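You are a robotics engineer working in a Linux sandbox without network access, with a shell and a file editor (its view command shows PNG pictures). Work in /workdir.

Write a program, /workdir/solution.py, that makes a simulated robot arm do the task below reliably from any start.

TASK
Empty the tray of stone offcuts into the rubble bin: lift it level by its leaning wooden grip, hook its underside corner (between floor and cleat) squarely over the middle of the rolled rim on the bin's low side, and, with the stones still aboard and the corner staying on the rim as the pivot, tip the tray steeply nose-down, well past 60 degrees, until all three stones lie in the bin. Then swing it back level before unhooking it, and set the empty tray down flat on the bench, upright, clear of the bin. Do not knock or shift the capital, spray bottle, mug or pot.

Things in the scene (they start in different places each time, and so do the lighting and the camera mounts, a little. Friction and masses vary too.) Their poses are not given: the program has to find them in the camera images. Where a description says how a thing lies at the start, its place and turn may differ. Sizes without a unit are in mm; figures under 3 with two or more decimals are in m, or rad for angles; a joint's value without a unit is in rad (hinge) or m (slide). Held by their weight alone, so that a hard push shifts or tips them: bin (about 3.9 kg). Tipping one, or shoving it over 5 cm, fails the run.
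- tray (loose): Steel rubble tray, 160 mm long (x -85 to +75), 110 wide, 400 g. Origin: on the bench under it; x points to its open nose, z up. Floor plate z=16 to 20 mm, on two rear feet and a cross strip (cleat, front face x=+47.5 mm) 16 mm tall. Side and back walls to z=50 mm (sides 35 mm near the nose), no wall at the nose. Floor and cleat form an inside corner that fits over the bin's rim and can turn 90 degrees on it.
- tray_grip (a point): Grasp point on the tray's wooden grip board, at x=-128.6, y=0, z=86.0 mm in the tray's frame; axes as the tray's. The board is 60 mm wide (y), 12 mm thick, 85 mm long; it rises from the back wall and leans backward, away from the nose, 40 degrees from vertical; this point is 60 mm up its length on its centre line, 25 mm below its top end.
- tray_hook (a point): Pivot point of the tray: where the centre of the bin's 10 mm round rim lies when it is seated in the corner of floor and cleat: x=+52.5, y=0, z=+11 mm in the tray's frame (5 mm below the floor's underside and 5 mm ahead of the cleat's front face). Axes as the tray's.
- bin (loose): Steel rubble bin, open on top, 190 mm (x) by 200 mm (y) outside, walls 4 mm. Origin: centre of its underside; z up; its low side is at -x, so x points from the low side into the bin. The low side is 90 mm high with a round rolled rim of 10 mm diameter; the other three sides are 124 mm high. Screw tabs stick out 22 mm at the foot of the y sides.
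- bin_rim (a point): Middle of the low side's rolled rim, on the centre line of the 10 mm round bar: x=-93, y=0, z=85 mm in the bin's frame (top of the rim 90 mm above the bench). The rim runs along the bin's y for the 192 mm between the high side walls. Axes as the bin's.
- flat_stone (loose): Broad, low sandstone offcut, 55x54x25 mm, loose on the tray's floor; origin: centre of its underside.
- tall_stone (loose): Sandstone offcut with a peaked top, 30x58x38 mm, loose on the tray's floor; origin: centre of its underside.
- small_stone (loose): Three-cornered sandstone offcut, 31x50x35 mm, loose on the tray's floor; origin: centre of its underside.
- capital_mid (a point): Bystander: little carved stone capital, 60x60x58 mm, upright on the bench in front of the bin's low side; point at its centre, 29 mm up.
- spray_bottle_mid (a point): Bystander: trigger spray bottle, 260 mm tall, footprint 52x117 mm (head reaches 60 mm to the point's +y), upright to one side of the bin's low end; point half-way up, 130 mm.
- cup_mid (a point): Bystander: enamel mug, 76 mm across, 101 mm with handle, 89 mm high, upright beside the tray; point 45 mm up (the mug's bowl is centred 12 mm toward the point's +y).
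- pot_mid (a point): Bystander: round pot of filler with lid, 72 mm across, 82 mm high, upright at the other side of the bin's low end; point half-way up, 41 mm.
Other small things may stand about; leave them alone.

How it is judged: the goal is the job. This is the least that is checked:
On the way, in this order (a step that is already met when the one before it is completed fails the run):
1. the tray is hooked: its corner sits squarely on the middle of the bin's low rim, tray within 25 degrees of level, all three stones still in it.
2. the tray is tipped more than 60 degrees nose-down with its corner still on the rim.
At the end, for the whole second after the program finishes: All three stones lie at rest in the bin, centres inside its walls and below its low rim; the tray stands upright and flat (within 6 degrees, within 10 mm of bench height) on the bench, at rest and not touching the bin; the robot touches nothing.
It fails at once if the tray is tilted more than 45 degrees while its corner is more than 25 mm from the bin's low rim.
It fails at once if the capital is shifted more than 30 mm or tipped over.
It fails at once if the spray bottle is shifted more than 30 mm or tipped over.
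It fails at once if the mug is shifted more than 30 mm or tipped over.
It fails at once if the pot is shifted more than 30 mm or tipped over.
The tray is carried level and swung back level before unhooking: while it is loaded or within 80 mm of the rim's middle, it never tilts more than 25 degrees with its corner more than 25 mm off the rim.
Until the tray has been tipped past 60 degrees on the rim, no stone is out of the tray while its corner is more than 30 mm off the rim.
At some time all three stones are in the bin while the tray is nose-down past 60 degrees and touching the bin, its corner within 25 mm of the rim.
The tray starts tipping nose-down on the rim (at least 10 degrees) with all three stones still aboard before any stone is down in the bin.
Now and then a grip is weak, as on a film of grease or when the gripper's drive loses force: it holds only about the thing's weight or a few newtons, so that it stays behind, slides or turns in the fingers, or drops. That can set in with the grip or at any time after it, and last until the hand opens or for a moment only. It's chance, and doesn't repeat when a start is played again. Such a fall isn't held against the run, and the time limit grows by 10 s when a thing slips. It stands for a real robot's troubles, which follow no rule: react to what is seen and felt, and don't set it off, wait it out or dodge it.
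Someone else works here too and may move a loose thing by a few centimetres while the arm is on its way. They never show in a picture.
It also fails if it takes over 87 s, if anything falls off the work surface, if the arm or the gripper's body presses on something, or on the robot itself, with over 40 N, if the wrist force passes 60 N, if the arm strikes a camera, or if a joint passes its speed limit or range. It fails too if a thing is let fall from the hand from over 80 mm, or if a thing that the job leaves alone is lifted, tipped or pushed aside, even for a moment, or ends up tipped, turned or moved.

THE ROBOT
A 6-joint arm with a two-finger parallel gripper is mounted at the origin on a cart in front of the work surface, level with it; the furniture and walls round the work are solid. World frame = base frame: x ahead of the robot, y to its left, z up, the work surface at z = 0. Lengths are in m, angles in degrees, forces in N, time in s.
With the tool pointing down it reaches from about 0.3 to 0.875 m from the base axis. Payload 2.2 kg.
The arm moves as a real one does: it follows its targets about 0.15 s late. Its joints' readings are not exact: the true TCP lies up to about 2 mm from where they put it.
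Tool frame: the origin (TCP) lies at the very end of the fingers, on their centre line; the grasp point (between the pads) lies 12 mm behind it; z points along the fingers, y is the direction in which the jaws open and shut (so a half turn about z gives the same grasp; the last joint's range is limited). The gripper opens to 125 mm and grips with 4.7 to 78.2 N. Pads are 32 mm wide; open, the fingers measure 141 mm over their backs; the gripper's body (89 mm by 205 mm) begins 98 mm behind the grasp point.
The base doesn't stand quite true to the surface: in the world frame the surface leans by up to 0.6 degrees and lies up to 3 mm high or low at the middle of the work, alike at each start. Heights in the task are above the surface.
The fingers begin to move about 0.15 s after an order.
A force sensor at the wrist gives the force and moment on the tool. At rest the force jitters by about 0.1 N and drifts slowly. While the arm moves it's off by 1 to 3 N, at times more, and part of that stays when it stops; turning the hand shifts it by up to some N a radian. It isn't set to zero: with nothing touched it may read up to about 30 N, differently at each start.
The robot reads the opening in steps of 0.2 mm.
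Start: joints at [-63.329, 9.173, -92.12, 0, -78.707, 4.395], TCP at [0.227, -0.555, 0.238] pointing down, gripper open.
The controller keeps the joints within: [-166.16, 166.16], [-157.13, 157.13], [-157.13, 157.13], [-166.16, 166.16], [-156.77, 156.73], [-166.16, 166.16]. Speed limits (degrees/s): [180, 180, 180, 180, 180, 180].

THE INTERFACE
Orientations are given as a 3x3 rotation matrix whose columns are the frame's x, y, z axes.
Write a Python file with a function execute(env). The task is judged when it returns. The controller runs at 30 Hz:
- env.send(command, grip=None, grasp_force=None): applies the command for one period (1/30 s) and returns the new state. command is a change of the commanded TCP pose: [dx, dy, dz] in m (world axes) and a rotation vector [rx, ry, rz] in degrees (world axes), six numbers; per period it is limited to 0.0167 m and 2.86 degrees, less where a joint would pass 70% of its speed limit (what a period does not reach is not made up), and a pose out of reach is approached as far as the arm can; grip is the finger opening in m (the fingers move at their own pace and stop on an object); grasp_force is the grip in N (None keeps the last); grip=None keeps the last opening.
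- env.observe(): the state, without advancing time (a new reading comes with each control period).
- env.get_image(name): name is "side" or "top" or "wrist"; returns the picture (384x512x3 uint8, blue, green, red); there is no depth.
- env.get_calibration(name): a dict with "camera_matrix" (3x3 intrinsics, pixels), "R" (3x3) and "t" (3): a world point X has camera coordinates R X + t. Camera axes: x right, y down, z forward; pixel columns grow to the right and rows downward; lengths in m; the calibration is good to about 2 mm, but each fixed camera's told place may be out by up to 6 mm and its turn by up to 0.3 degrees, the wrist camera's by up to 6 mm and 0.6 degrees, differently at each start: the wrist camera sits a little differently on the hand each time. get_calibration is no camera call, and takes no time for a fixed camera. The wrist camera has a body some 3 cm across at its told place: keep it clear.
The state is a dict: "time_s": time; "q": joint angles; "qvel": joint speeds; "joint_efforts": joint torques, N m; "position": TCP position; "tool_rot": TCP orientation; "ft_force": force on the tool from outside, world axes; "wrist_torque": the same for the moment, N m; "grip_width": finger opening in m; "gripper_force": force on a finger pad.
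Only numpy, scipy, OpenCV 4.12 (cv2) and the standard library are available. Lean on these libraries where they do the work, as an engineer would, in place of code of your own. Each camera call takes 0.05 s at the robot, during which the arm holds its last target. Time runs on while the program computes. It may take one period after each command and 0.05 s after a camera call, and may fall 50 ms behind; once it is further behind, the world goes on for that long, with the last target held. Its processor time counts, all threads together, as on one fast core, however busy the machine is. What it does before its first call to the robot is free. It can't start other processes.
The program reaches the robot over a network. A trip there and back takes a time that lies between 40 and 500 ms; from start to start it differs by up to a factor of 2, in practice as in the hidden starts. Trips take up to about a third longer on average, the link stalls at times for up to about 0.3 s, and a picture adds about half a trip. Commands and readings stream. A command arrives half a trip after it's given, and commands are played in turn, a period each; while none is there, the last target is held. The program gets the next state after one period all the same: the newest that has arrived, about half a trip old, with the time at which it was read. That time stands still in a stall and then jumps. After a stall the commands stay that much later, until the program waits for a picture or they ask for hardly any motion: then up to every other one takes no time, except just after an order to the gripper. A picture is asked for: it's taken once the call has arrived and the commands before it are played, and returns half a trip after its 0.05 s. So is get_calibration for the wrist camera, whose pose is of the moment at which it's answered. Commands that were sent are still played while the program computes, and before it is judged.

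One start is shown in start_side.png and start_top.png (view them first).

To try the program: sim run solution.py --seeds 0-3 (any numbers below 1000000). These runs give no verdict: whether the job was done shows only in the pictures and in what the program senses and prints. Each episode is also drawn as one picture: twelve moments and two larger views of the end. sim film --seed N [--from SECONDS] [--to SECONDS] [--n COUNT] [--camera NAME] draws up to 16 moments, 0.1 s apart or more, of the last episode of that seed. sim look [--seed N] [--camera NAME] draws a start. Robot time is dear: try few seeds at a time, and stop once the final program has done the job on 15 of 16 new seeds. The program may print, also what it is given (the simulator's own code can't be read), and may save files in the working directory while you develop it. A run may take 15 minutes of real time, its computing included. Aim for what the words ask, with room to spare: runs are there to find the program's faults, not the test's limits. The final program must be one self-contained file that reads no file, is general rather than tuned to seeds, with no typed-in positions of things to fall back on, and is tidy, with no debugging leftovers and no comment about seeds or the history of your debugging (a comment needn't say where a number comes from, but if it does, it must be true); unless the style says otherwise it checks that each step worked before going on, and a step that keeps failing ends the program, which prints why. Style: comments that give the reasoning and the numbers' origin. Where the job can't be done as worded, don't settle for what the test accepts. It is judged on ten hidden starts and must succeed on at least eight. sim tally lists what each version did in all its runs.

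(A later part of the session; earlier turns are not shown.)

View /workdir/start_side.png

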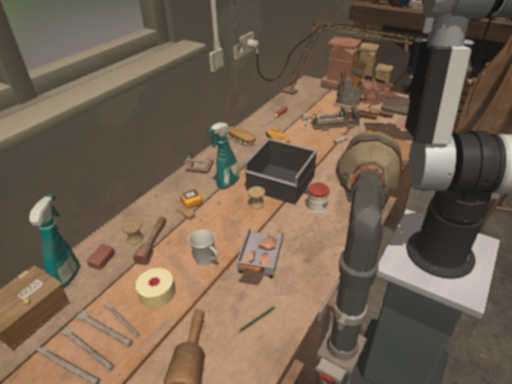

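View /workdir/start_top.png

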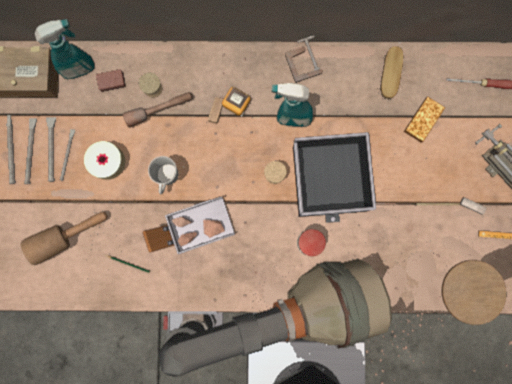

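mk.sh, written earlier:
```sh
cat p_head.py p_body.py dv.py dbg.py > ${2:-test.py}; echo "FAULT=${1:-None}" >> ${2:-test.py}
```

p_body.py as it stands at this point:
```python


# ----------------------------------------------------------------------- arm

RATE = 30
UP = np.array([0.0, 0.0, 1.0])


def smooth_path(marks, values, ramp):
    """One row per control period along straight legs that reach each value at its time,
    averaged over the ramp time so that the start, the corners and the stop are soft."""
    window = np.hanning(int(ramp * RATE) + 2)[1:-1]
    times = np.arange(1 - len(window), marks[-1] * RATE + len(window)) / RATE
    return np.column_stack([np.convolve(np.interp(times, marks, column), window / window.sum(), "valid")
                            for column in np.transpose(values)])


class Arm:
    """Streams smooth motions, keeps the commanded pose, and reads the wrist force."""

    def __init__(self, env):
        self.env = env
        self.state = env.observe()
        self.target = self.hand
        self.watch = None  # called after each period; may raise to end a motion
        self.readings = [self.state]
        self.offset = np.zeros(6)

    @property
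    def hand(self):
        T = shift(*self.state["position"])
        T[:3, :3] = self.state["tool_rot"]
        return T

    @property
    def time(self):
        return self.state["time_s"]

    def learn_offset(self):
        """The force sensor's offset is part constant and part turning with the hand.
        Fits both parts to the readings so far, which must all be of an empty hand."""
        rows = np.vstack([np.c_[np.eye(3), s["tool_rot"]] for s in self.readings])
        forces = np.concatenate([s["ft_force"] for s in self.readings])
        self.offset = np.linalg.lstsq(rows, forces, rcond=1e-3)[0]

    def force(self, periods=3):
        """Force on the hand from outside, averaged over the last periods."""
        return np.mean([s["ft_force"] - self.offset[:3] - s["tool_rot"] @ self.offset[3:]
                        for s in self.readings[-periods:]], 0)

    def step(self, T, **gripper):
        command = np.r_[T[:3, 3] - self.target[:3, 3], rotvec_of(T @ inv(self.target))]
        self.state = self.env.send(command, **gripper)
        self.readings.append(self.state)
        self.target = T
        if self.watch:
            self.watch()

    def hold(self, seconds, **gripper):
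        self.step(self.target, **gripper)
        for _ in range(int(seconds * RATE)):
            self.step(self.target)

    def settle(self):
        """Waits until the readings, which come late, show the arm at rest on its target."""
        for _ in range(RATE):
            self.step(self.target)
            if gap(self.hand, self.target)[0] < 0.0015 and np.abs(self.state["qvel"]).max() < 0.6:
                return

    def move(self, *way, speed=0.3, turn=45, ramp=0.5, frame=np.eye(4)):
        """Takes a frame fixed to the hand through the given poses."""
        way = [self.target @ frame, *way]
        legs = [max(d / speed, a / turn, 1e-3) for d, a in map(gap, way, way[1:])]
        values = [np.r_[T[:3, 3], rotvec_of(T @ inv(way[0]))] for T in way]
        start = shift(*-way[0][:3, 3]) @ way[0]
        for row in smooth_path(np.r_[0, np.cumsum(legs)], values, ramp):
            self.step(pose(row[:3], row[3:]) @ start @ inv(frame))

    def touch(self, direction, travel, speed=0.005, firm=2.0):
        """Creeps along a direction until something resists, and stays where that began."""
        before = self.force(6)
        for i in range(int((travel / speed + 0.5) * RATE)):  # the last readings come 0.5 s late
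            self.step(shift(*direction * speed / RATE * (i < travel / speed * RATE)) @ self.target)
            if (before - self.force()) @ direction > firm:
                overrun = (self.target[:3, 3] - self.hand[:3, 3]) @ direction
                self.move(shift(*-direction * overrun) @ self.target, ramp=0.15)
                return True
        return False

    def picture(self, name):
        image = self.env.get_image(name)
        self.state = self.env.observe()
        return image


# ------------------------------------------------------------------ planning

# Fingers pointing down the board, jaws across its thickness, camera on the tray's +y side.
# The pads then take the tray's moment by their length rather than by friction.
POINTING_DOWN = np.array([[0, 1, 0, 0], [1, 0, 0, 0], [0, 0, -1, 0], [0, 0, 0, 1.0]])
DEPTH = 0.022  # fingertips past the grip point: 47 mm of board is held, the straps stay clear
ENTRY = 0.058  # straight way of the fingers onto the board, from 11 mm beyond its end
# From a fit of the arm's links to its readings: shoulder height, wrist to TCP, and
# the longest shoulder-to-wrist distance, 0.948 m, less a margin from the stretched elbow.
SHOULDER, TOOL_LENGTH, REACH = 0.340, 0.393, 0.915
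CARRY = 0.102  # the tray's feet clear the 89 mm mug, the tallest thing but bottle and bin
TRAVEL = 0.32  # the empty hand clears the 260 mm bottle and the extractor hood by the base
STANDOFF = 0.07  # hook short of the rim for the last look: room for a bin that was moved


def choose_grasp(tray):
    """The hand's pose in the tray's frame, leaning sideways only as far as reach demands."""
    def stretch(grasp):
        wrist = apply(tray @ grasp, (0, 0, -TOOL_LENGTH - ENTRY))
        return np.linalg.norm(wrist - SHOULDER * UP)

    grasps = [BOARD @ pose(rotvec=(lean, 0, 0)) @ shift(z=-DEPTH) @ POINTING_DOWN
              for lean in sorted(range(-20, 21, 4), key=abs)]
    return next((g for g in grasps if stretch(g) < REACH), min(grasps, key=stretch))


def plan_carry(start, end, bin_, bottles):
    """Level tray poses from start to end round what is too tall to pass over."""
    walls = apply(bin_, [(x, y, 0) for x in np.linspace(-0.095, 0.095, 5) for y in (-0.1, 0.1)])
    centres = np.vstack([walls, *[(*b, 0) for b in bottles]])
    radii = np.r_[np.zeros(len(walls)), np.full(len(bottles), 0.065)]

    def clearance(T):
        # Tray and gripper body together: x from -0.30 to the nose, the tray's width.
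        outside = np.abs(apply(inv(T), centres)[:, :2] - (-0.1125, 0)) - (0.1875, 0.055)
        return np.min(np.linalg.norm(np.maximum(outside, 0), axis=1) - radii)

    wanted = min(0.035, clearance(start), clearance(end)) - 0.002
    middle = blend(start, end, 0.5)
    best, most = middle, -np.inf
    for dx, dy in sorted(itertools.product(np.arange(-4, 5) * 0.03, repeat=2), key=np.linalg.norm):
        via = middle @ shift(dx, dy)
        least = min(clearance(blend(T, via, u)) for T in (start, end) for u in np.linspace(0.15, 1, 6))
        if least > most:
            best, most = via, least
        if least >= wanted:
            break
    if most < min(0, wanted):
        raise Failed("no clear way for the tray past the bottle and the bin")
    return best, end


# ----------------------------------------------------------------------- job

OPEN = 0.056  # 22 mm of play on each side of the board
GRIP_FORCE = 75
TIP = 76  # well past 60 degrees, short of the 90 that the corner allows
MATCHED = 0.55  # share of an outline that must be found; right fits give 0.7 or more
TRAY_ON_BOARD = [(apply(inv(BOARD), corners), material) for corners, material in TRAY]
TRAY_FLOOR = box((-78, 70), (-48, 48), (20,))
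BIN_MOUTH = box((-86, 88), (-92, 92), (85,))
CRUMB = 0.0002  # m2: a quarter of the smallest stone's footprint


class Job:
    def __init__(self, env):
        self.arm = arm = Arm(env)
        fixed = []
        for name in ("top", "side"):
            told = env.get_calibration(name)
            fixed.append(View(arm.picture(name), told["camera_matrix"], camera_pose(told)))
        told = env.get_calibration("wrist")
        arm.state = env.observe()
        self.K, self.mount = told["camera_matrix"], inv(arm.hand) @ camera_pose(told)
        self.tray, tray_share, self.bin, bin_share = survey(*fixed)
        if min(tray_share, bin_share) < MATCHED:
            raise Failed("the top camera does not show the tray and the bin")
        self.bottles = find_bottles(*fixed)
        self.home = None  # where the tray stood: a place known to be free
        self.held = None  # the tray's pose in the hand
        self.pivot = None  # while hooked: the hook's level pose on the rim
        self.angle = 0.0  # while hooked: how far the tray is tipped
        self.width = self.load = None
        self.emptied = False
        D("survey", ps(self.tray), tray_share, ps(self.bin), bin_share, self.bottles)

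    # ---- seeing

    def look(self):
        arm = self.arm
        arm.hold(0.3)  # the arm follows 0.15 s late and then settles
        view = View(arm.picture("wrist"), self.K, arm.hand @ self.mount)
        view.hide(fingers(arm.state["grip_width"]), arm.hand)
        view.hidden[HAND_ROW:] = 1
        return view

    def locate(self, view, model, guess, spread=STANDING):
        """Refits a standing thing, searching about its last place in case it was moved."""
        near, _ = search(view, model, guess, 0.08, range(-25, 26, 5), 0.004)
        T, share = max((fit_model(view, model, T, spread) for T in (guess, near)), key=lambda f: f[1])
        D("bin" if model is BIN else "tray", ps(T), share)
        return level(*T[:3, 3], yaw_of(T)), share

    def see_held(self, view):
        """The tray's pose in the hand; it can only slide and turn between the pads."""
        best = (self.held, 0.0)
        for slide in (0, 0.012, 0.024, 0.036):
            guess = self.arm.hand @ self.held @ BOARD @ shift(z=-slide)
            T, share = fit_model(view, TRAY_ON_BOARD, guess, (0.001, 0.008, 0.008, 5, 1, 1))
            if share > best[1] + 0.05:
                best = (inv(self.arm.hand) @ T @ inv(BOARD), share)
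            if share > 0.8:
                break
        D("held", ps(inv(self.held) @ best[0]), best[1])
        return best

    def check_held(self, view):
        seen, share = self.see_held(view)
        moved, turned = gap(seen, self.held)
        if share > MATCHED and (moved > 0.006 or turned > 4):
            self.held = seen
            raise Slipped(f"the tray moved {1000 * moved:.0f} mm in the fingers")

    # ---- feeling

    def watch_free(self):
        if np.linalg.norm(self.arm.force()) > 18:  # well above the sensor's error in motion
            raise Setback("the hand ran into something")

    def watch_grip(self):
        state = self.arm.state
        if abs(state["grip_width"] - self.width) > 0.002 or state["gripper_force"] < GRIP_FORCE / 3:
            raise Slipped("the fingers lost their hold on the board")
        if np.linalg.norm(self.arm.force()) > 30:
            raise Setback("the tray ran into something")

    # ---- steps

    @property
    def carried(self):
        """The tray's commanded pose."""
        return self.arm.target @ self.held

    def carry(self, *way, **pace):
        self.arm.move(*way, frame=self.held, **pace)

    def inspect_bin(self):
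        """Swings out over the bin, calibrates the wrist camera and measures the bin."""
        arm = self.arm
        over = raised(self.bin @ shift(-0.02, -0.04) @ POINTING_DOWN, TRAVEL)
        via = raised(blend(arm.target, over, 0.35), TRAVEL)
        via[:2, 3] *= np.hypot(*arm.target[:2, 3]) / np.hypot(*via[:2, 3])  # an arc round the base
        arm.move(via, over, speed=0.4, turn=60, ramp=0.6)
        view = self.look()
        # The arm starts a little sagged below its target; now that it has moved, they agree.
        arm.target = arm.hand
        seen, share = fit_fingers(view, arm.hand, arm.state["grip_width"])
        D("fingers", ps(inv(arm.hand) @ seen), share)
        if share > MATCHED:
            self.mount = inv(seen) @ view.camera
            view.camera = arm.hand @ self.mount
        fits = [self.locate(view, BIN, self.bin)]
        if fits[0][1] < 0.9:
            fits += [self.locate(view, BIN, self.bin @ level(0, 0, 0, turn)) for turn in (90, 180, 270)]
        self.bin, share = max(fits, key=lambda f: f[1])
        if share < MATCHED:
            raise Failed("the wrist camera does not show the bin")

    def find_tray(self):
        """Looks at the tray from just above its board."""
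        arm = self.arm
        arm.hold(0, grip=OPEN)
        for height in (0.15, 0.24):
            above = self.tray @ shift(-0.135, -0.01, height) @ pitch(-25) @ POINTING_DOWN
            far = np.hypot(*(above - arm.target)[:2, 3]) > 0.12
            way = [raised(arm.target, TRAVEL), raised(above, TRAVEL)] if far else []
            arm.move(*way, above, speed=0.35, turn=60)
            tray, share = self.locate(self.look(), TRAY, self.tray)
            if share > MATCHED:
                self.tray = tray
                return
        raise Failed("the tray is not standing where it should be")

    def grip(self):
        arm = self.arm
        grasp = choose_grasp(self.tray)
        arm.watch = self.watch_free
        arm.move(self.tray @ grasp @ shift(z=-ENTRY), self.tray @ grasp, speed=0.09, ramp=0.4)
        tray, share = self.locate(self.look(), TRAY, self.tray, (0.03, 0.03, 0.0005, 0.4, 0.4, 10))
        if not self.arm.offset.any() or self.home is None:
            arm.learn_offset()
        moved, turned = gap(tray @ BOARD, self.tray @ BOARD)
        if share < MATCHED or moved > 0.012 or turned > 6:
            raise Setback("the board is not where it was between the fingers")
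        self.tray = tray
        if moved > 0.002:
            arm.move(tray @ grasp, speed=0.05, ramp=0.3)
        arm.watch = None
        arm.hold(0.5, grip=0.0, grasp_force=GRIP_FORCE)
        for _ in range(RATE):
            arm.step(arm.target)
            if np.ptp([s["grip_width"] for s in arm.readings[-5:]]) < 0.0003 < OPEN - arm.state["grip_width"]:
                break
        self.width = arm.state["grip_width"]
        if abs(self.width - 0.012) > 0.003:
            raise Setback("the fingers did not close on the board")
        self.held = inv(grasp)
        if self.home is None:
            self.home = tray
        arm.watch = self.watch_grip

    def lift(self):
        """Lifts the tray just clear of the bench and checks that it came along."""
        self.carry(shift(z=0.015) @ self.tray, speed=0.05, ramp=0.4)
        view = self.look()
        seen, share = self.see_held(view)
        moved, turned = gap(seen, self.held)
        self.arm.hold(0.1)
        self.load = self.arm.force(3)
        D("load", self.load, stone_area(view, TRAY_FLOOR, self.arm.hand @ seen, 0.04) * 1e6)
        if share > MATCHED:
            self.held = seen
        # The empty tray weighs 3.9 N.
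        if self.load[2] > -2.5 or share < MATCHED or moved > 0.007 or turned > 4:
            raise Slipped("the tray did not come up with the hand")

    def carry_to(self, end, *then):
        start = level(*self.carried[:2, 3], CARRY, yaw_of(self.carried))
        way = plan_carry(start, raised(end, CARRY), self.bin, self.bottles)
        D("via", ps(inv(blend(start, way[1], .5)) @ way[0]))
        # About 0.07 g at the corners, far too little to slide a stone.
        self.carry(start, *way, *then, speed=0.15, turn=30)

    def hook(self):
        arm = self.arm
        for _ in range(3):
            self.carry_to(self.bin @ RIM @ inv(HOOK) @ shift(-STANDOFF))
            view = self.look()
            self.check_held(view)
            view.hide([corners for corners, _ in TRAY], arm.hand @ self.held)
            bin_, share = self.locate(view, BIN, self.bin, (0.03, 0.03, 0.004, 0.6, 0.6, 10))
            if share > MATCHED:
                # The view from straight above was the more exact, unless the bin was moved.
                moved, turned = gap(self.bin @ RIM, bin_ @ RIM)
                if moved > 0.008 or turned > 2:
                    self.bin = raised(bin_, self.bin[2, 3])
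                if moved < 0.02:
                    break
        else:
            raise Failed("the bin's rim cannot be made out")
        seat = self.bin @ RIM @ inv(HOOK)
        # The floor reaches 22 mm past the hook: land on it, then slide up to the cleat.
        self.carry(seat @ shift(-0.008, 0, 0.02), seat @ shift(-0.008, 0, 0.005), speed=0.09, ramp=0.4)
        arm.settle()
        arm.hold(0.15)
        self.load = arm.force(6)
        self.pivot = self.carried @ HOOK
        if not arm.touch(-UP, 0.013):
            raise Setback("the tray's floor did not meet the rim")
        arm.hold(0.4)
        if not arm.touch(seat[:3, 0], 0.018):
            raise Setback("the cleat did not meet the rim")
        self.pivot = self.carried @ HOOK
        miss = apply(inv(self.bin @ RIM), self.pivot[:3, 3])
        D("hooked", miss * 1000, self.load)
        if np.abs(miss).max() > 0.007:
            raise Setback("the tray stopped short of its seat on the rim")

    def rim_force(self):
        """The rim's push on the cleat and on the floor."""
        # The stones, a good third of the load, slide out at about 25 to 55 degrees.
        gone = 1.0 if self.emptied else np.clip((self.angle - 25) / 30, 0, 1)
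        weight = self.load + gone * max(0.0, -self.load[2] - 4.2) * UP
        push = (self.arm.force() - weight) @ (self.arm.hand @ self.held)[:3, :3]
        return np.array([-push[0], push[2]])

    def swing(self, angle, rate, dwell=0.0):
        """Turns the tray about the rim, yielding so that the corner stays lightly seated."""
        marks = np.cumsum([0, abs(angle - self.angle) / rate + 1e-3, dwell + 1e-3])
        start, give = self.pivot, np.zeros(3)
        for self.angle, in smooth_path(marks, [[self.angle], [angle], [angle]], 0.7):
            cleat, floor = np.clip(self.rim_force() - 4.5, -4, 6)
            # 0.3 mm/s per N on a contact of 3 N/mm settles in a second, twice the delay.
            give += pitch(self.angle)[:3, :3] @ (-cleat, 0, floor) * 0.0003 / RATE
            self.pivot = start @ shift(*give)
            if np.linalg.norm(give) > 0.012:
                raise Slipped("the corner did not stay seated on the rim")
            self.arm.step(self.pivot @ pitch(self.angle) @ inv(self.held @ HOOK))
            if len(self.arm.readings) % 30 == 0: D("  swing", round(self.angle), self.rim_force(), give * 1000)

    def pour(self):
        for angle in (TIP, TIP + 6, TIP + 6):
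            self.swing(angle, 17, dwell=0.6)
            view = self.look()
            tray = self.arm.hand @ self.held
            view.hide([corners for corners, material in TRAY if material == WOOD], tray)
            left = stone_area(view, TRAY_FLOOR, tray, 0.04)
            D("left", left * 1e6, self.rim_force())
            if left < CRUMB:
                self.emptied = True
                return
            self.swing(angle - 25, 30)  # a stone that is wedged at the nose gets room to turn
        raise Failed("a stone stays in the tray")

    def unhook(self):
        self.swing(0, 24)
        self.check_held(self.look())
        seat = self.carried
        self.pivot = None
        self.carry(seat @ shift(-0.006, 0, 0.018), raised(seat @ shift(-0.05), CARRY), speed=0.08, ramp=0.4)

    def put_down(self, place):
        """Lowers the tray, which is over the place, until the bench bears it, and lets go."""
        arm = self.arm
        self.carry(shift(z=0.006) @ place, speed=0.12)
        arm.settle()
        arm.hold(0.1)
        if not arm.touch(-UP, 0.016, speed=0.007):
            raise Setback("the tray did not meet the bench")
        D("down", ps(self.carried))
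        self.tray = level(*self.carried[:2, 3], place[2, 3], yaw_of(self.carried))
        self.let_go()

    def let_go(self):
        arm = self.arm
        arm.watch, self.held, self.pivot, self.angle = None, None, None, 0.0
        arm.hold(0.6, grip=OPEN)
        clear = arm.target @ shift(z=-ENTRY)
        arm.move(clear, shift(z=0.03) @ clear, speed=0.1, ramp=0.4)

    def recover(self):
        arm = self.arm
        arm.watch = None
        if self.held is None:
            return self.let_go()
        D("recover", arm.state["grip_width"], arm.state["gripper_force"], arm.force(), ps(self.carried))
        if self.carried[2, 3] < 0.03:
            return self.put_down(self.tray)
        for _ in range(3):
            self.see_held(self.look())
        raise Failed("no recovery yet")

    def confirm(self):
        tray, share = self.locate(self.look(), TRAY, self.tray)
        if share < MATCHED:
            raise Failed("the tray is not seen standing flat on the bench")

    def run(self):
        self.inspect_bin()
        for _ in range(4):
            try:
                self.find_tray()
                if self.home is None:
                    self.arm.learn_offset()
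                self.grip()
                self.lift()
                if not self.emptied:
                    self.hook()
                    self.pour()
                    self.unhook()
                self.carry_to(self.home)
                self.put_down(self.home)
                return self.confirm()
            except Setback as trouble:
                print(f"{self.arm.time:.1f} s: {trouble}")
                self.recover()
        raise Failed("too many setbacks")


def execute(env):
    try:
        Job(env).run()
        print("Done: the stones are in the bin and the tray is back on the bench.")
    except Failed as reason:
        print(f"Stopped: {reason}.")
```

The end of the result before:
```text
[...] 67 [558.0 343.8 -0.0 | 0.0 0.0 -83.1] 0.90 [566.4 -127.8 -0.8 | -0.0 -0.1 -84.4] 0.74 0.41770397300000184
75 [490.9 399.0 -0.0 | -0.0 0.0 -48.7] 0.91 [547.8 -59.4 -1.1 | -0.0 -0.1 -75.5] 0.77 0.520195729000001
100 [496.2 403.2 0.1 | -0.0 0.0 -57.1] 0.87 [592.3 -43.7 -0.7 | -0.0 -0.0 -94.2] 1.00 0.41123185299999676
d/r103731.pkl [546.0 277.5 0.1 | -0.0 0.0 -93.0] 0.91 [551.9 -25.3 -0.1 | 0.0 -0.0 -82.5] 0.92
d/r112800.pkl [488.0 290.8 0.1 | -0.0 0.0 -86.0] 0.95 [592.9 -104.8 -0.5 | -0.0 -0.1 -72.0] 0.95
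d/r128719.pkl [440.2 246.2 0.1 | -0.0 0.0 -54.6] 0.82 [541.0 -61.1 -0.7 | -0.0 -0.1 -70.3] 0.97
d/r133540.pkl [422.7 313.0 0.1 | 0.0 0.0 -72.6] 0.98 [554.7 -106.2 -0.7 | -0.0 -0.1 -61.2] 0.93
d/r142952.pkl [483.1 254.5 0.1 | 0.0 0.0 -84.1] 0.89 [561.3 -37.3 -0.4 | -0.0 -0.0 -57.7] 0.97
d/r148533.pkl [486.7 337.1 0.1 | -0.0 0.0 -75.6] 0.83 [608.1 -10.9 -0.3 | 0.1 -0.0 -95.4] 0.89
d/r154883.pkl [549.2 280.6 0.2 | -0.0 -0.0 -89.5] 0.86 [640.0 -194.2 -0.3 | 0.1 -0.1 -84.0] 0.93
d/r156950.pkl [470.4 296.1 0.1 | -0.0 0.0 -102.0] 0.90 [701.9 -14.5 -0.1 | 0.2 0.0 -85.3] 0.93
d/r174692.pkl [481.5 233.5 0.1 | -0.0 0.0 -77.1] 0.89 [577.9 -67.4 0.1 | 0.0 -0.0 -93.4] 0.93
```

```bash
cd /workdir; python3 - <<'E'
s=open('p_body.py').read()
s=s[:s.index("# ----------------------------------------------------------------------- job")]
s+='''# ----------------------------------------------------------------------- job

OPEN = 0.056  # 22 mm of play on each side of the board
THICKNESS = 0.012
GRIP_FORCE = 75  # the loaded tray's 0.8 Nm would pry 47 mm of pad apart below about 20 N
TRAY_WEIGHT = 3.9
TIP = 76  # well past 60 degrees, short of the 90 that the corner allows
SEATING = 4.5  # N on floor and on cleat: above the sensor's error, too little to move the bin
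MATCHED = 0.55  # share of an outline that must be found; right fits give 0.7 or more
TRAY_ON_BOARD = [(apply(inv(BOARD), corners), material) for corners, material in TRAY]
TRAY_FLOOR = box((-78, 73), (-48, 48), (20,))
BIN_FLOOR = box((-91, 91), (-96, 96), (25,))  # at about half a stone's height
CRUMB = 0.0003  # m2: a third of the smallest stone's footprint


class Job:
    def __init__(self, env):
        self.arm = arm = Arm(env)
        fixed = []
        for name in ("top", "side"):
            told = env.get_calibration(name)
            fixed.append(View(arm.picture(name), told["camera_matrix"], camera_pose(told)))
        told = env.get_calibration("wrist")
        arm.state = env.observe()
        self.K, self.mount = told["camera_matrix"], inv(arm.hand) @ camera_pose(told)
        (self.tray, tray_share), (self.bin, bin_share) = survey(*fixed)
        if min(tray_share, bin_share) < MATCHED:
            raise Failed("the fixed cameras do not show the tray and the bin")
        self.bottles = find_bottles(*fixed)
        self.home = None  # where the tray stood: a place known to be free
        self.held = None  # while gripped: the tray's pose in the hand
        self.pivot = None  # while on the rim: the hook's pose with the tray level
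        self.angle = 0.0  # while on the rim: how far the tray is tipped
        self.load = None  # the force reading with the tray hanging free
        self.stones = None  # the area of stone first seen aboard
        self.emptied = False
        D("survey", ps(self.tray), tray_share, ps(self.bin), bin_share, self.bottles)

    # ---- seeing

    def look(self):
        arm = self.arm
        arm.hold(0.3)  # the arm follows 0.15 s late and then settles
        view = View(arm.picture("wrist"), self.K, arm.hand @ self.mount)
        view.hide(fingers(arm.state["grip_width"]), arm.hand)
        view.hidden[HAND_ROW:] = 1
        return view

    @staticmethod
    def locate(view, model, guess, spread=STANDING, span=0.08):
        """Refits a standing thing, searching about its last place in case it was moved."""
        near = search(view, model, guess, span, range(-30, 31, 5), 0.004)[0]
        T, share = best_fit(fit_model(view, model, T, spread) for T in (guess, near))
        D("bin" if model is BIN else "tray", ps(T), share)
        return level(*T[:3, 3], yaw_of(T)), share

    def see_held(self, view):
        """Fit of the tray's pose in the hand; between shut pads it can only slide and turn."""
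        fits = []
        for slide in (0, 0.012, 0.024, 0.036):
            guess = self.arm.hand @ self.held @ BOARD @ shift(z=-slide)
            T, share = fit_model(view, TRAY_ON_BOARD, guess, (0.001, 0.008, 0.008, 5, 1, 1))
            fits.append((inv(self.arm.hand) @ T @ inv(BOARD), share))
            if share > 0.8:
                break
        D("held", ps(inv(self.held) @ best_fit(fits)[0]), best_fit(fits)[1])
        return best_fit(fits)

    def check_held(self, view):
        """Returns the tray's pose in the hand as seen, unless it has slipped."""
        seen, share = self.see_held(view)
        if share < MATCHED:
            raise Slipped("the tray is not seen in the hand")
        _, sideways, up = apply(inv(self.held @ BOARD) @ seen, BOARD[:3, 3])
        # Pictures of a firm grip differ by up to 5 mm, most of it up the board.
        if not -0.005 < up < 0.01 or abs(sideways) > 0.006 or gap(seen, self.held)[1] > 4:
            self.held = seen
            raise Slipped("the tray moved in the fingers")
        return seen

    def stones_aboard(self, view):
        tray = self.arm.hand @ self.held
        view.hide([corners for corners, material in TRAY if material == WOOD], tray)
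        D("aboard", 1e6 * stone_area(view, TRAY_FLOOR, tray))
        return stone_area(view, TRAY_FLOOR, tray)

    # ---- feeling

    def firm(self):
        state = self.arm.state
        return abs(state["grip_width"] - THICKNESS) < 0.002 and state["gripper_force"] > GRIP_FORCE / 3

    def watch_force(self):
        if np.linalg.norm(self.arm.force()) > 25:  # twice what the job needs, load included
            raise Setback("the hand met too much resistance")

    def watch_grip(self):
        if not self.firm():
            raise Slipped("the fingers lost their hold on the board")
        self.watch_force()

    def rim_force(self):
        """The rim's push on the cleat and on the floor."""
        # The stones leave somewhere between 25 and 55 degrees, depending on friction.
        gone = 1.0 if self.emptied else np.clip((self.angle - 25) / 30, 0, 1)
        weight = self.load + gone * max(0.0, -self.load[2] - TRAY_WEIGHT) * UP
        push = (self.arm.force() - weight) @ (self.arm.hand @ self.held)[:3, :3]
        return np.array([-push[0], push[2]])

    # ---- handling

    @property
    def carried(self):
        """The tray's commanded pose."""
        return self.arm.target @ self.held

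    @property
    def seat(self):
        """The tray's pose when hooked level on the middle of the rim."""
        return self.bin @ RIM @ inv(HOOK)

    def carry(self, *way, **pace):
        self.arm.move(*way, frame=self.held, **pace)

    def carry_to(self, place, height=CARRY):
        """Takes the tray, level, to the given height above a place."""
        start = level(*self.carried[:2, 3], height, yaw_of(self.carried))
        way = plan_carry(start, raised(place, height), self.bin, self.bottles)
        D("via", ps(inv(blend(start, way[1], .5)) @ way[0]))
        self.carry(start, *way, speed=0.15, turn=30)  # under 0.1 g: no stone slides

    def shut(self):
        """Shuts the fingers and waits for the readings to show them at rest."""
        arm = self.arm
        opening = arm.state["grip_width"]
        arm.hold(0.4, grip=0.0, grasp_force=GRIP_FORCE)
        for _ in range(RATE):
            arm.step(arm.target)
            widths = [state["grip_width"] for state in arm.readings[-5:]]
            if np.ptp(widths) < 0.0003 and widths[-1] < opening - 0.001:
                break

    def let_go(self):
        arm = self.arm
        arm.watch, self.held = None, None
        arm.hold(0.6, grip=OPEN)
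        clear = arm.target @ shift(z=-ENTRY)
        arm.move(clear, shift(z=0.03) @ clear, speed=0.1, ramp=0.4)

    def swing(self, angle, rate, dwell=0.0):
        """Turns the tray about the rim, yielding so that the corner stays lightly seated."""
        marks = np.cumsum([0, abs(angle - self.angle) / rate + 1e-3, dwell + 1e-3])
        start, give = self.pivot, np.zeros(3)
        for now in smooth_path(marks, [[self.angle], [angle], [angle]], 0.7).ravel():
            cleat, floor = np.clip(self.rim_force() - SEATING, -4, 6)
            # 0.3 mm/s per N on a contact of about 3 N/mm settles in a second, twice the delay.
            give += pitch(now)[:3, :3] @ (-cleat, 0, floor) * 0.0003 / RATE
            if np.linalg.norm(give) > 0.008:
                raise Slipped("the tray gave way in the fingers")
            self.pivot, self.angle = start @ shift(*give), now
            self.arm.step(self.pivot @ pitch(now) @ inv(self.held @ HOOK))
            if len(self.arm.readings) % 30 == 0: D("  swing", round(self.angle), self.rim_force(), give * 1000)

    # ---- steps

    def inspect_bin(self):
        """Swings out over the bin, calibrates the wrist camera and measures the bin."""
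        arm = self.arm
        over = level(*self.bin[:2, 3], TRAVEL, yaw_of(self.tray)) @ shift(-0.02, -0.04) @ POINTING_DOWN
        via = raised(blend(arm.target, over, 0.35), TRAVEL)
        via[:2, 3] *= np.hypot(*arm.target[:2, 3]) / np.hypot(*via[:2, 3])  # an arc round the base
        arm.move(via, over, speed=0.4, turn=60, ramp=0.6)
        arm.hold(0.2)
        view = self.look()
        # The arm starts a little sagged below its target; now that it has moved, they agree.
        arm.target = arm.hand
        seen, share = fit_fingers(view, arm.hand, arm.state["grip_width"])
        D("fingers", ps(inv(arm.hand) @ seen), share)
        if share > MATCHED:
            self.mount = inv(seen) @ view.camera
            view.camera = arm.hand @ self.mount
        fits = [self.locate(view, BIN, self.bin)]
        if fits[0][1] < 0.95:
            fits += [self.locate(view, BIN, self.bin @ level(0, 0, 0, k * 90)) for k in (1, 2, 3)]
        self.bin, share = best_fit(fits)
        if share < MATCHED:
            raise Failed("the wrist camera does not show the bin")

    def find_tray(self):
        """Looks at the tray from just above its board, and from higher up if need be."""
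        arm = self.arm
        arm.hold(0, grip=OPEN)
        for height, span in ((0.15, 0.08), (0.24, 0.14)):
            above = self.tray @ shift(-0.135, -0.01, height) @ pitch(-25) @ POINTING_DOWN
            far = np.hypot(*(above - arm.target)[:2, 3]) > 0.12
            way = [raised(arm.target, TRAVEL), raised(above, TRAVEL)] if far else []
            arm.move(*way, above, speed=0.35, turn=60)
            tray, share = self.locate(self.look(), TRAY, self.tray, span=span)
            if share > MATCHED:
                self.tray = tray
                return
        raise Failed("the tray is not seen standing flat on the bench")

    def grip(self):
        arm = self.arm
        grasp = choose_grasp(self.tray)
        arm.watch = self.watch_force
        arm.move(self.tray @ grasp @ shift(z=-ENTRY), self.tray @ grasp, speed=0.09, ramp=0.4)
        tray, share = self.locate(self.look(), TRAY, self.tray, (0.03, 0.03, 0.0005, 0.4, 0.4, 10))
        moved, turned = gap(tray @ BOARD, self.tray @ BOARD)
        if share < MATCHED or moved > 0.012 or turned > 6:
            raise Setback("the board is not where it should be between the fingers")
        self.tray = tray
        if self.home is None:
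            self.home = tray
        if moved > 0.002:
            arm.move(tray @ grasp, speed=0.05, ramp=0.3)
        arm.watch = None
        self.shut()
        if not self.firm():
            raise Setback("the fingers did not shut firmly on the board")
        self.held, arm.watch = inv(grasp), self.watch_grip

    def lift(self):
        """Lifts the tray just clear of the bench and checks that it came along."""
        self.carry(shift(z=0.015) @ self.tray, speed=0.05, ramp=0.4)
        view = self.look()
        self.held = self.check_held(view)
        self.arm.hold(0.1)
        D("load", self.arm.force())
        if self.arm.force()[2] > -TRAY_WEIGHT / 2:
            raise Slipped("the tray's weight is not on the hand")
        if self.stones is None:
            self.stones = self.stones_aboard(view)
        elif not self.emptied and self.stones_aboard(view) < 0.6 * self.stones:
            self.put_down(self.tray)
            raise Failed("stones were spilt when the tray slipped")

    def face_rim(self):
        """Brings the tray up to the bin and makes sure that the bin is still there."""
        for _ in range(3):
            self.carry_to(self.seat @ shift(-STANDOFF))
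            view = self.look()
            self.check_held(view)
            view.hide([corners for corners, _ in TRAY], self.arm.hand @ self.held)
            bin_, share = self.locate(view, BIN, self.bin, (0.03, 0.03, 0.004, 0.6, 0.6, 10))
            if share > MATCHED:
                # The view from straight above was the more exact, unless the bin was moved.
                moved, turned = gap(self.bin @ RIM, bin_ @ RIM)
                if moved > 0.008 or turned > 2:
                    self.bin = raised(bin_, self.bin[2, 3])
                if moved < 0.02:
                    return
        raise Failed("the bin's rim cannot be made out")

    def hook(self):
        """The floor reaches 22 mm past the hook: lands on that, then slides up to the cleat."""
        arm = self.arm
        landing = self.seat @ shift(-0.008)
        self.carry(shift(z=0.02) @ landing, shift(z=0.005) @ landing, speed=0.09, ramp=0.4)
        arm.settle()
        arm.hold(0.15)
        self.load = arm.force(6)
        if not arm.touch(-UP, 0.013):
            raise Setback("the tray's floor did not meet the rim")
        arm.hold(0.4)
        if not arm.touch(self.seat[:3, 0], 0.018):
            raise Setback("the cleat did not meet the rim")
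        D("hooked", apply(inv(self.bin @ RIM), (self.carried @ HOOK)[:3, 3]) * 1000, self.load)
        if gap(self.carried, self.seat)[0] > 0.008:
            raise Setback("the tray stopped short of its seat on the rim")
        self.pivot = self.carried @ HOOK

    def pour(self):
        for angle in (TIP, TIP + 6, TIP + 6):
            self.swing(angle, 17, dwell=0.8)
            view = self.look()
            if self.stones_aboard(view) < CRUMB:
                self.emptied = True
                D("in bin", 1e6 * stone_area(view, BIN_FLOOR, self.bin), self.rim_force())
                return
            self.swing(angle - 25, 30)  # a stone wedged at the nose gets room to turn
        raise Failed("a stone stays in the tray")

    def unhook(self):
        """Swings level, then lifts a little and checks the grip while the rim is still below."""
        self.swing(0, 24)
        self.carry(self.carried @ shift(-0.003, 0, 0.008), speed=0.04, ramp=0.3)
        self.check_held(self.look())
        seated, self.pivot = self.carried, None
        self.carry(raised(seated @ shift(-0.005), CARRY), raised(seated @ shift(-0.05), CARRY),
                   speed=0.1, ramp=0.4)

    def put_down(self, place):
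        """Lowers the tray, which is over the place, until the bench bears it, and lets go."""
        arm = self.arm
        self.carry(shift(z=0.006) @ place, speed=0.12)
        arm.settle()
        arm.hold(0.1)
        resting = arm.force(6)[2] > -TRAY_WEIGHT / 3
        if not (resting or arm.touch(-UP, 0.016, speed=0.007)):
            raise Setback("the tray did not meet the bench")
        D("down", ps(self.carried))
        self.tray = place
        self.let_go()

    # ---- recovery

    def regrip_on_rim(self):
        """On the rim the tray leans on the lower finger, which presses its corner home,
        so the hand can open a little and take a new hold without dropping it."""
        arm = self.arm
        if self.pivot is None:
            self.pivot = self.bin @ RIM
        self.carry(self.pivot @ pitch(self.angle) @ inv(HOOK), speed=0.05, ramp=0.3)
        for opening in (0.028, 0.04):
            arm.hold(0.7, grip=opening)
            self.shut()
            if self.firm():
                self.held, share = self.see_held(self.look())
                self.pivot = self.carried @ HOOK @ pitch(-self.angle)
                D("regrip", ps(inv(self.bin @ RIM) @ self.pivot))
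                if share > MATCHED and gap(self.pivot, self.bin @ RIM)[0] < 0.012:
                    arm.watch = self.watch_grip
                    return
        raise Failed("the tray could not be gripped again on the rim")

    def lower_hanging(self, place):
        """Stands a tray that has pried the fingers apart on its nose and lays it flat."""
        arm = self.arm
        # The board lies askew across the 47 mm that the pads overlap it.
        droop = min(50.0, np.degrees((arm.state["grip_width"] - THICKNESS) / 0.04))
        nose, tips = np.array([0.075, 0, 0.016]), inv(self.held)[:3, 3]
        swung = apply(pitch(droop), nose - tips) - (nose - tips)
        on_nose = place @ shift(*-swung)
        self.carry_to(on_nose, CARRY - swung[2])
        self.carry(on_nose, place, speed=0.08)

    def recover(self, trouble):
        """Gets back to a state from which the job can go on."""
        arm = self.arm
        arm.watch = None
        arm.hold(0.2)
        if self.held is None:
            return self.let_go()
        D("recover", arm.state["grip_width"], arm.state["gripper_force"], arm.force(), ps(self.carried))
        if arm.state["grip_width"] < THICKNESS / 2:  # the tray has left the fingers
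            self.tray = level(*self.carried[:2, 3], self.home[2, 3], yaw_of(self.carried))
            self.pivot, self.angle = None, 0.0
            return self.let_go()
        over_rim = abs(apply(inv(self.seat), self.carried[:3, 3])[0]) < 0.015 and self.carried[2, 3] > 0.05
        if self.pivot is not None or (over_rim and isinstance(trouble, Slipped)):
            return self.regrip_on_rim()
        if self.carried[2, 3] < 0.03:  # it has barely left the bench
            place = level(*self.carried[:2, 3], self.home[2, 3], yaw_of(self.carried))
            self.carry(place, speed=0.06)
        elif not isinstance(trouble, Slipped):
            arm.watch = self.watch_grip
            return self.carry(raised(self.carried, CARRY), speed=0.08)
        elif self.firm():
            self.carry_to(self.home)
            return self.put_down(self.home)
        else:
            place = self.home
            self.lower_hanging(place)
        self.tray = place
        self.let_go()

    def tray_is_put_away(self):
        """Whether the tray, standing where it was last seen, is clear of the bin."""
        outside = np.abs(apply(inv(self.bin) @ self.tray, np.vstack([c for c, _ in TRAY]))[:, :2])
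        return self.emptied and np.max(outside - (0.1, 0.122), axis=1).min() > 0.01

    def advance(self):
        """Does the job from wherever it stands; returns once it is seen to be done."""
        while True:
            if self.held is None:
                self.find_tray()
                if self.tray_is_put_away():
                    return
                if self.home is None:
                    self.arm.learn_offset()
                self.grip()
                self.lift()
            if not self.emptied:
                if self.pivot is None:
                    self.face_rim()
                    self.hook()
                self.pour()
            if self.pivot is not None:
                self.unhook()
            self.carry_to(self.home)
            self.put_down(self.home)

    def run(self):
        self.inspect_bin()
        trouble = None
        for _ in range(6):
            try:
                if trouble:
                    self.recover(trouble)
                return self.advance()
            except Setback as setback:
                trouble = setback
                print(f"{self.arm.time:.1f} s: {trouble}.")
        raise Failed(f"too many setbacks, the last being that {trouble}")


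def execute(env):
    try:
        Job(env).run()
        print("Done: the tray is emptied into the bin and stands on the bench.")
    except Failed as reason:
        print(f"Stopped: {reason}.")
'''
open('p_body.py','w').write(s)
E
sh mk.sh; sim run test.py --seeds 100,26,75,65 | grep -v swing
```

```text
seed 100: ran (45.18 s, 0.51 s of it while the program computed)
  peaks (forces smoothed over 0.04 s; joint_speed as a share of its limit): {'wrist_N': 10.57, 'joint_speed': 0.3}
  printed:
    1.1 survey [484.1 360.0 0.0 | -0.0 0.0 -56.8] 0.86 [583.7 -89.2 -0.5 | 0.1 -0.1 -94.1] 0.91 [array([0.42, 0.08]), array([0.98, 0.63])]
    4.3 fingers [-3.2 -0.7 -1.3 | -0.0 -0.0 0.1] 0.85
    4.4 bin [587.2 -81.8 -1.5 | 0.1 -0.0 -94.4] 1.00
    7.8 tray [488.0 367.6 0.1 | -0.0 0.2 -56.9] 0.81
    10.2 tray [487.0 367.4 0.2 | 0.0 0.2 -56.8] 0.86
    12.3 held [-2.3 -0.9 1.9 | -0.1 0.3 0.0] 0.93
    12.4 load [ 0.16 -0.54 -6.37]
    12.4 aboard 3556.33
    12.4 via [0.0 0.0 0.0 | 0.0 0.0 0.0]
    15.9 held [-1.2 -1.7 2.2 | -1.4 -0.3 -1.2] 0.82
    16.0 bin [585.3 -84.6 -0.7 | -0.0 0.1 -94.2] 0.97
    22.1 hooked [-0.02  0.    0.5 ] [-0.06 -0.49 -6.33]
    28.8 aboard 0.00
    28.8 in bin 5823.04 [0.04 2.88]
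    33.9 held [2.1 -3.6 -1.6 | -2.0 -0.4 -1.6] 0.81
    35.0 via [0.0 0.0 0.0 | 0.0 0.0 -0.0]
    40.3 down [487.0 367.4 2.4 | -0.0 0.0 -56.8]
    43.7 tray [487.4 365.8 0.1 | -0.0 0.2 -57.1] 0.87
    Done: the tray is emptied into the bin and stands on the bench.
    log r102555
seed 26: ran (44.83 s, 0.4 s of it while the program computed)
  peaks (forces smoothed over 0.04 s; joint_speed as a share of its limit): {'wrist_N': 9.4, 'joint_speed': 0.3}
  printed:
    1.0 survey [569.6 334.6 -0.1 | -0.0 0.0 -56.0] 0.93 [556.4 -107.0 -0.2 | 0.0 -0.0 -93.5] 0.93 [array([0.36, 0.  ]), array([0.93, 0.65])]
    4.3 fingers [-4.0 -1.9 -2.7 | -0.0 -0.0 0.1] 0.98
    4.3 bin [562.6 -112.7 -2.6 | -0.0 -0.0 -93.6] 1.00
    7.7 tray [573.9 328.2 -1.1 | -0.0 0.5 -56.2] 0.90
    9.9 tray [573.9 328.5 -1.2 | 0.0 0.5 -56.2] 0.88
    12.0 held [-2.3 -0.1 0.7 | -0.3 0.5 -0.3] 0.94
    12.1 load [-0.09 -0.59 -6.73]
    12.1 aboard 3576.45
    12.1 via [0.0 0.0 0.0 | 0.0 0.0 0.0]
    15.5 held [0.4 -1.9 -0.2 | -1.6 -0.1 -1.2] 0.86
    15.5 bin [561.7 -115.4 -3.6 | 0.0 0.1 -93.7] 0.96
    21.9 hooked [ 0.41  0.   -0.47] [-0.08 -0.48 -6.52]
    28.6 aboard 0.00
    28.6 in bin 5969.53 [4.83 2.24]
    33.8 held [0.2 -3.4 -0.0 | -1.7 -0.1 -1.6] 0.82
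    34.9 via [0.0 -0.0 0.0 | 0.0 0.0 0.0]
    39.9 down [573.9 328.5 0.7 | -0.0 0.0 -56.2]
    43.4 tray [573.3 327.7 -1.8 | -0.0 0.2 -56.4] 0.83
    Done: the tray is emptied into the bin and stands on the bench.
    log r138058
seed 75: ran (48.03 s, 0.56 s of it while the program computed)
  peaks (forces smoothed over 0.04 s; joint_speed as a share of its limit): {'wrist_N': 15.04, 'joint_speed': 0.32}
  printed:
    1.6 survey [489.4 374.7 0.0 | -0.0 0.0 -48.3] 0.91 [549.9 -89.6 -0.5 | 0.0 -0.1 -75.0] 0.96 [array([0.69, 0.05]), array([0.93, 0.65])]
    5.2 fingers [-3.6 -2.7 -0.3 | 0.0 -0.0 -0.0] 0.96
    5.2 bin [554.8 -91.0 -3.0 | 0.0 -0.1 -75.5] 1.00
    8.9 tray [495.7 374.4 -0.1 | 0.0 0.2 -48.2] 0.88
    11.4 tray [494.6 374.8 -0.0 | 0.0 0.1 -48.3] 0.89
    13.9 held [-2.7 -0.1 2.3 | -0.2 0.3 0.0] 0.95
    14.0 load [ 0.99 -1.39 -4.75]
    14.0 aboard 3791.75
    14.0 via [-0.0 0.0 0.0 | 0.0 0.0 0.0]
    17.8 held [-1.3 0.8 2.6 | 0.3 -0.2 0.3] 0.92
    17.8 bin [555.8 -94.5 -1.9 | 0.0 0.2 -75.2] 0.95
    24.0 hooked [-0.29 -0.    1.41] [ 0.35 -1.57 -4.83]
    30.9 aboard 0.00
    30.9 in bin 6221.69 [10.56  0.12]
    36.3 held [-1.2 0.3 2.0 | 0.3 -0.0 0.1] 0.89
    37.4 via [0.0 0.0 0.0 | 0.0 0.0 -0.0]
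    42.9 down [494.6 374.8 2.3 | -0.0 0.0 -48.3]
    46.5 tray [496.4 372.9 -0.2 | -0.0 0.2 -48.3] 0.90
    Done: the tray is emptied into the bin and stands on the bench.
    log r118853
seed 65: ran (44.19 s, 0.55 s of it while the program computed)
  peaks (forces smoothed over 0.04 s; joint_speed as a share of its limit): {'wrist_N': 9.51, 'joint_speed': 0.49}
  printed:
    1.3 survey [585.0 206.6 0.1 | -0.0 0.0 -118.3] 0.83 [539.4 -88.6 -0.4 | -0.0 -0.1 -86.6] 0.93 [array([0.7, 0. ]), array([0.94, 0.65])]
    4.6 fingers [-0.3 -2.9 -3.5 | -0.0 -0.0 0.1] 0.94
    4.7 bin [540.3 -91.8 -1.7 | 0.1 -0.0 -86.7] 1.00
    7.8 tray [585.7 202.9 0.1 | 0.0 0.3 -117.3] 0.89
    10.1 tray [586.4 203.3 0.1 | 0.0 0.0 -117.0] 0.93
    12.4 held [-1.2 0.4 1.1 | -0.1 0.1 0.3] 0.88
    12.5 load [-0.36 -1.69 -4.91]
    12.5 aboard 2888.05
    12.5 via [0.0 0.0 0.0 | 0.0 0.0 -0.0]
    15.4 held [-1.8 -0.5 2.5 | -0.2 -0.0 -0.1] 0.95
    15.5 bin [541.6 -90.7 -1.1 | 0.3 0.2 -86.4] 0.99
    21.2 hooked [-2.74  0.    0.47] [ 0.52 -1.78 -4.55]
    28.0 aboard 0.00
    28.0 in bin 5039.68 [2.1  1.36]
    33.2 held [-2.0 0.2 2.6 | 0.0 0.0 0.0] 0.95
    34.3 via [0.0 0.0 0.0 | 0.0 0.0 -0.0]
    39.1 down [586.4 203.3 0.9 | 0.0 0.0 -117.0]
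    42.7 tray [586.3 202.3 -0.1 | 0.0 0.2 -117.1] 0.86
    Done: the tray is emptied into the bin and stands on the bench.
    log r133532
seed 26 drawn, picture: /workdir/pics/film_17_26.png
seed 65 drawn, picture: /workdir/pics/film_17_65.png
seed 75 drawn, picture: /workdir/pics/film_17_75.png
seed 100 drawn, picture: /workdir/pics/film_17_100.png
4 run
```

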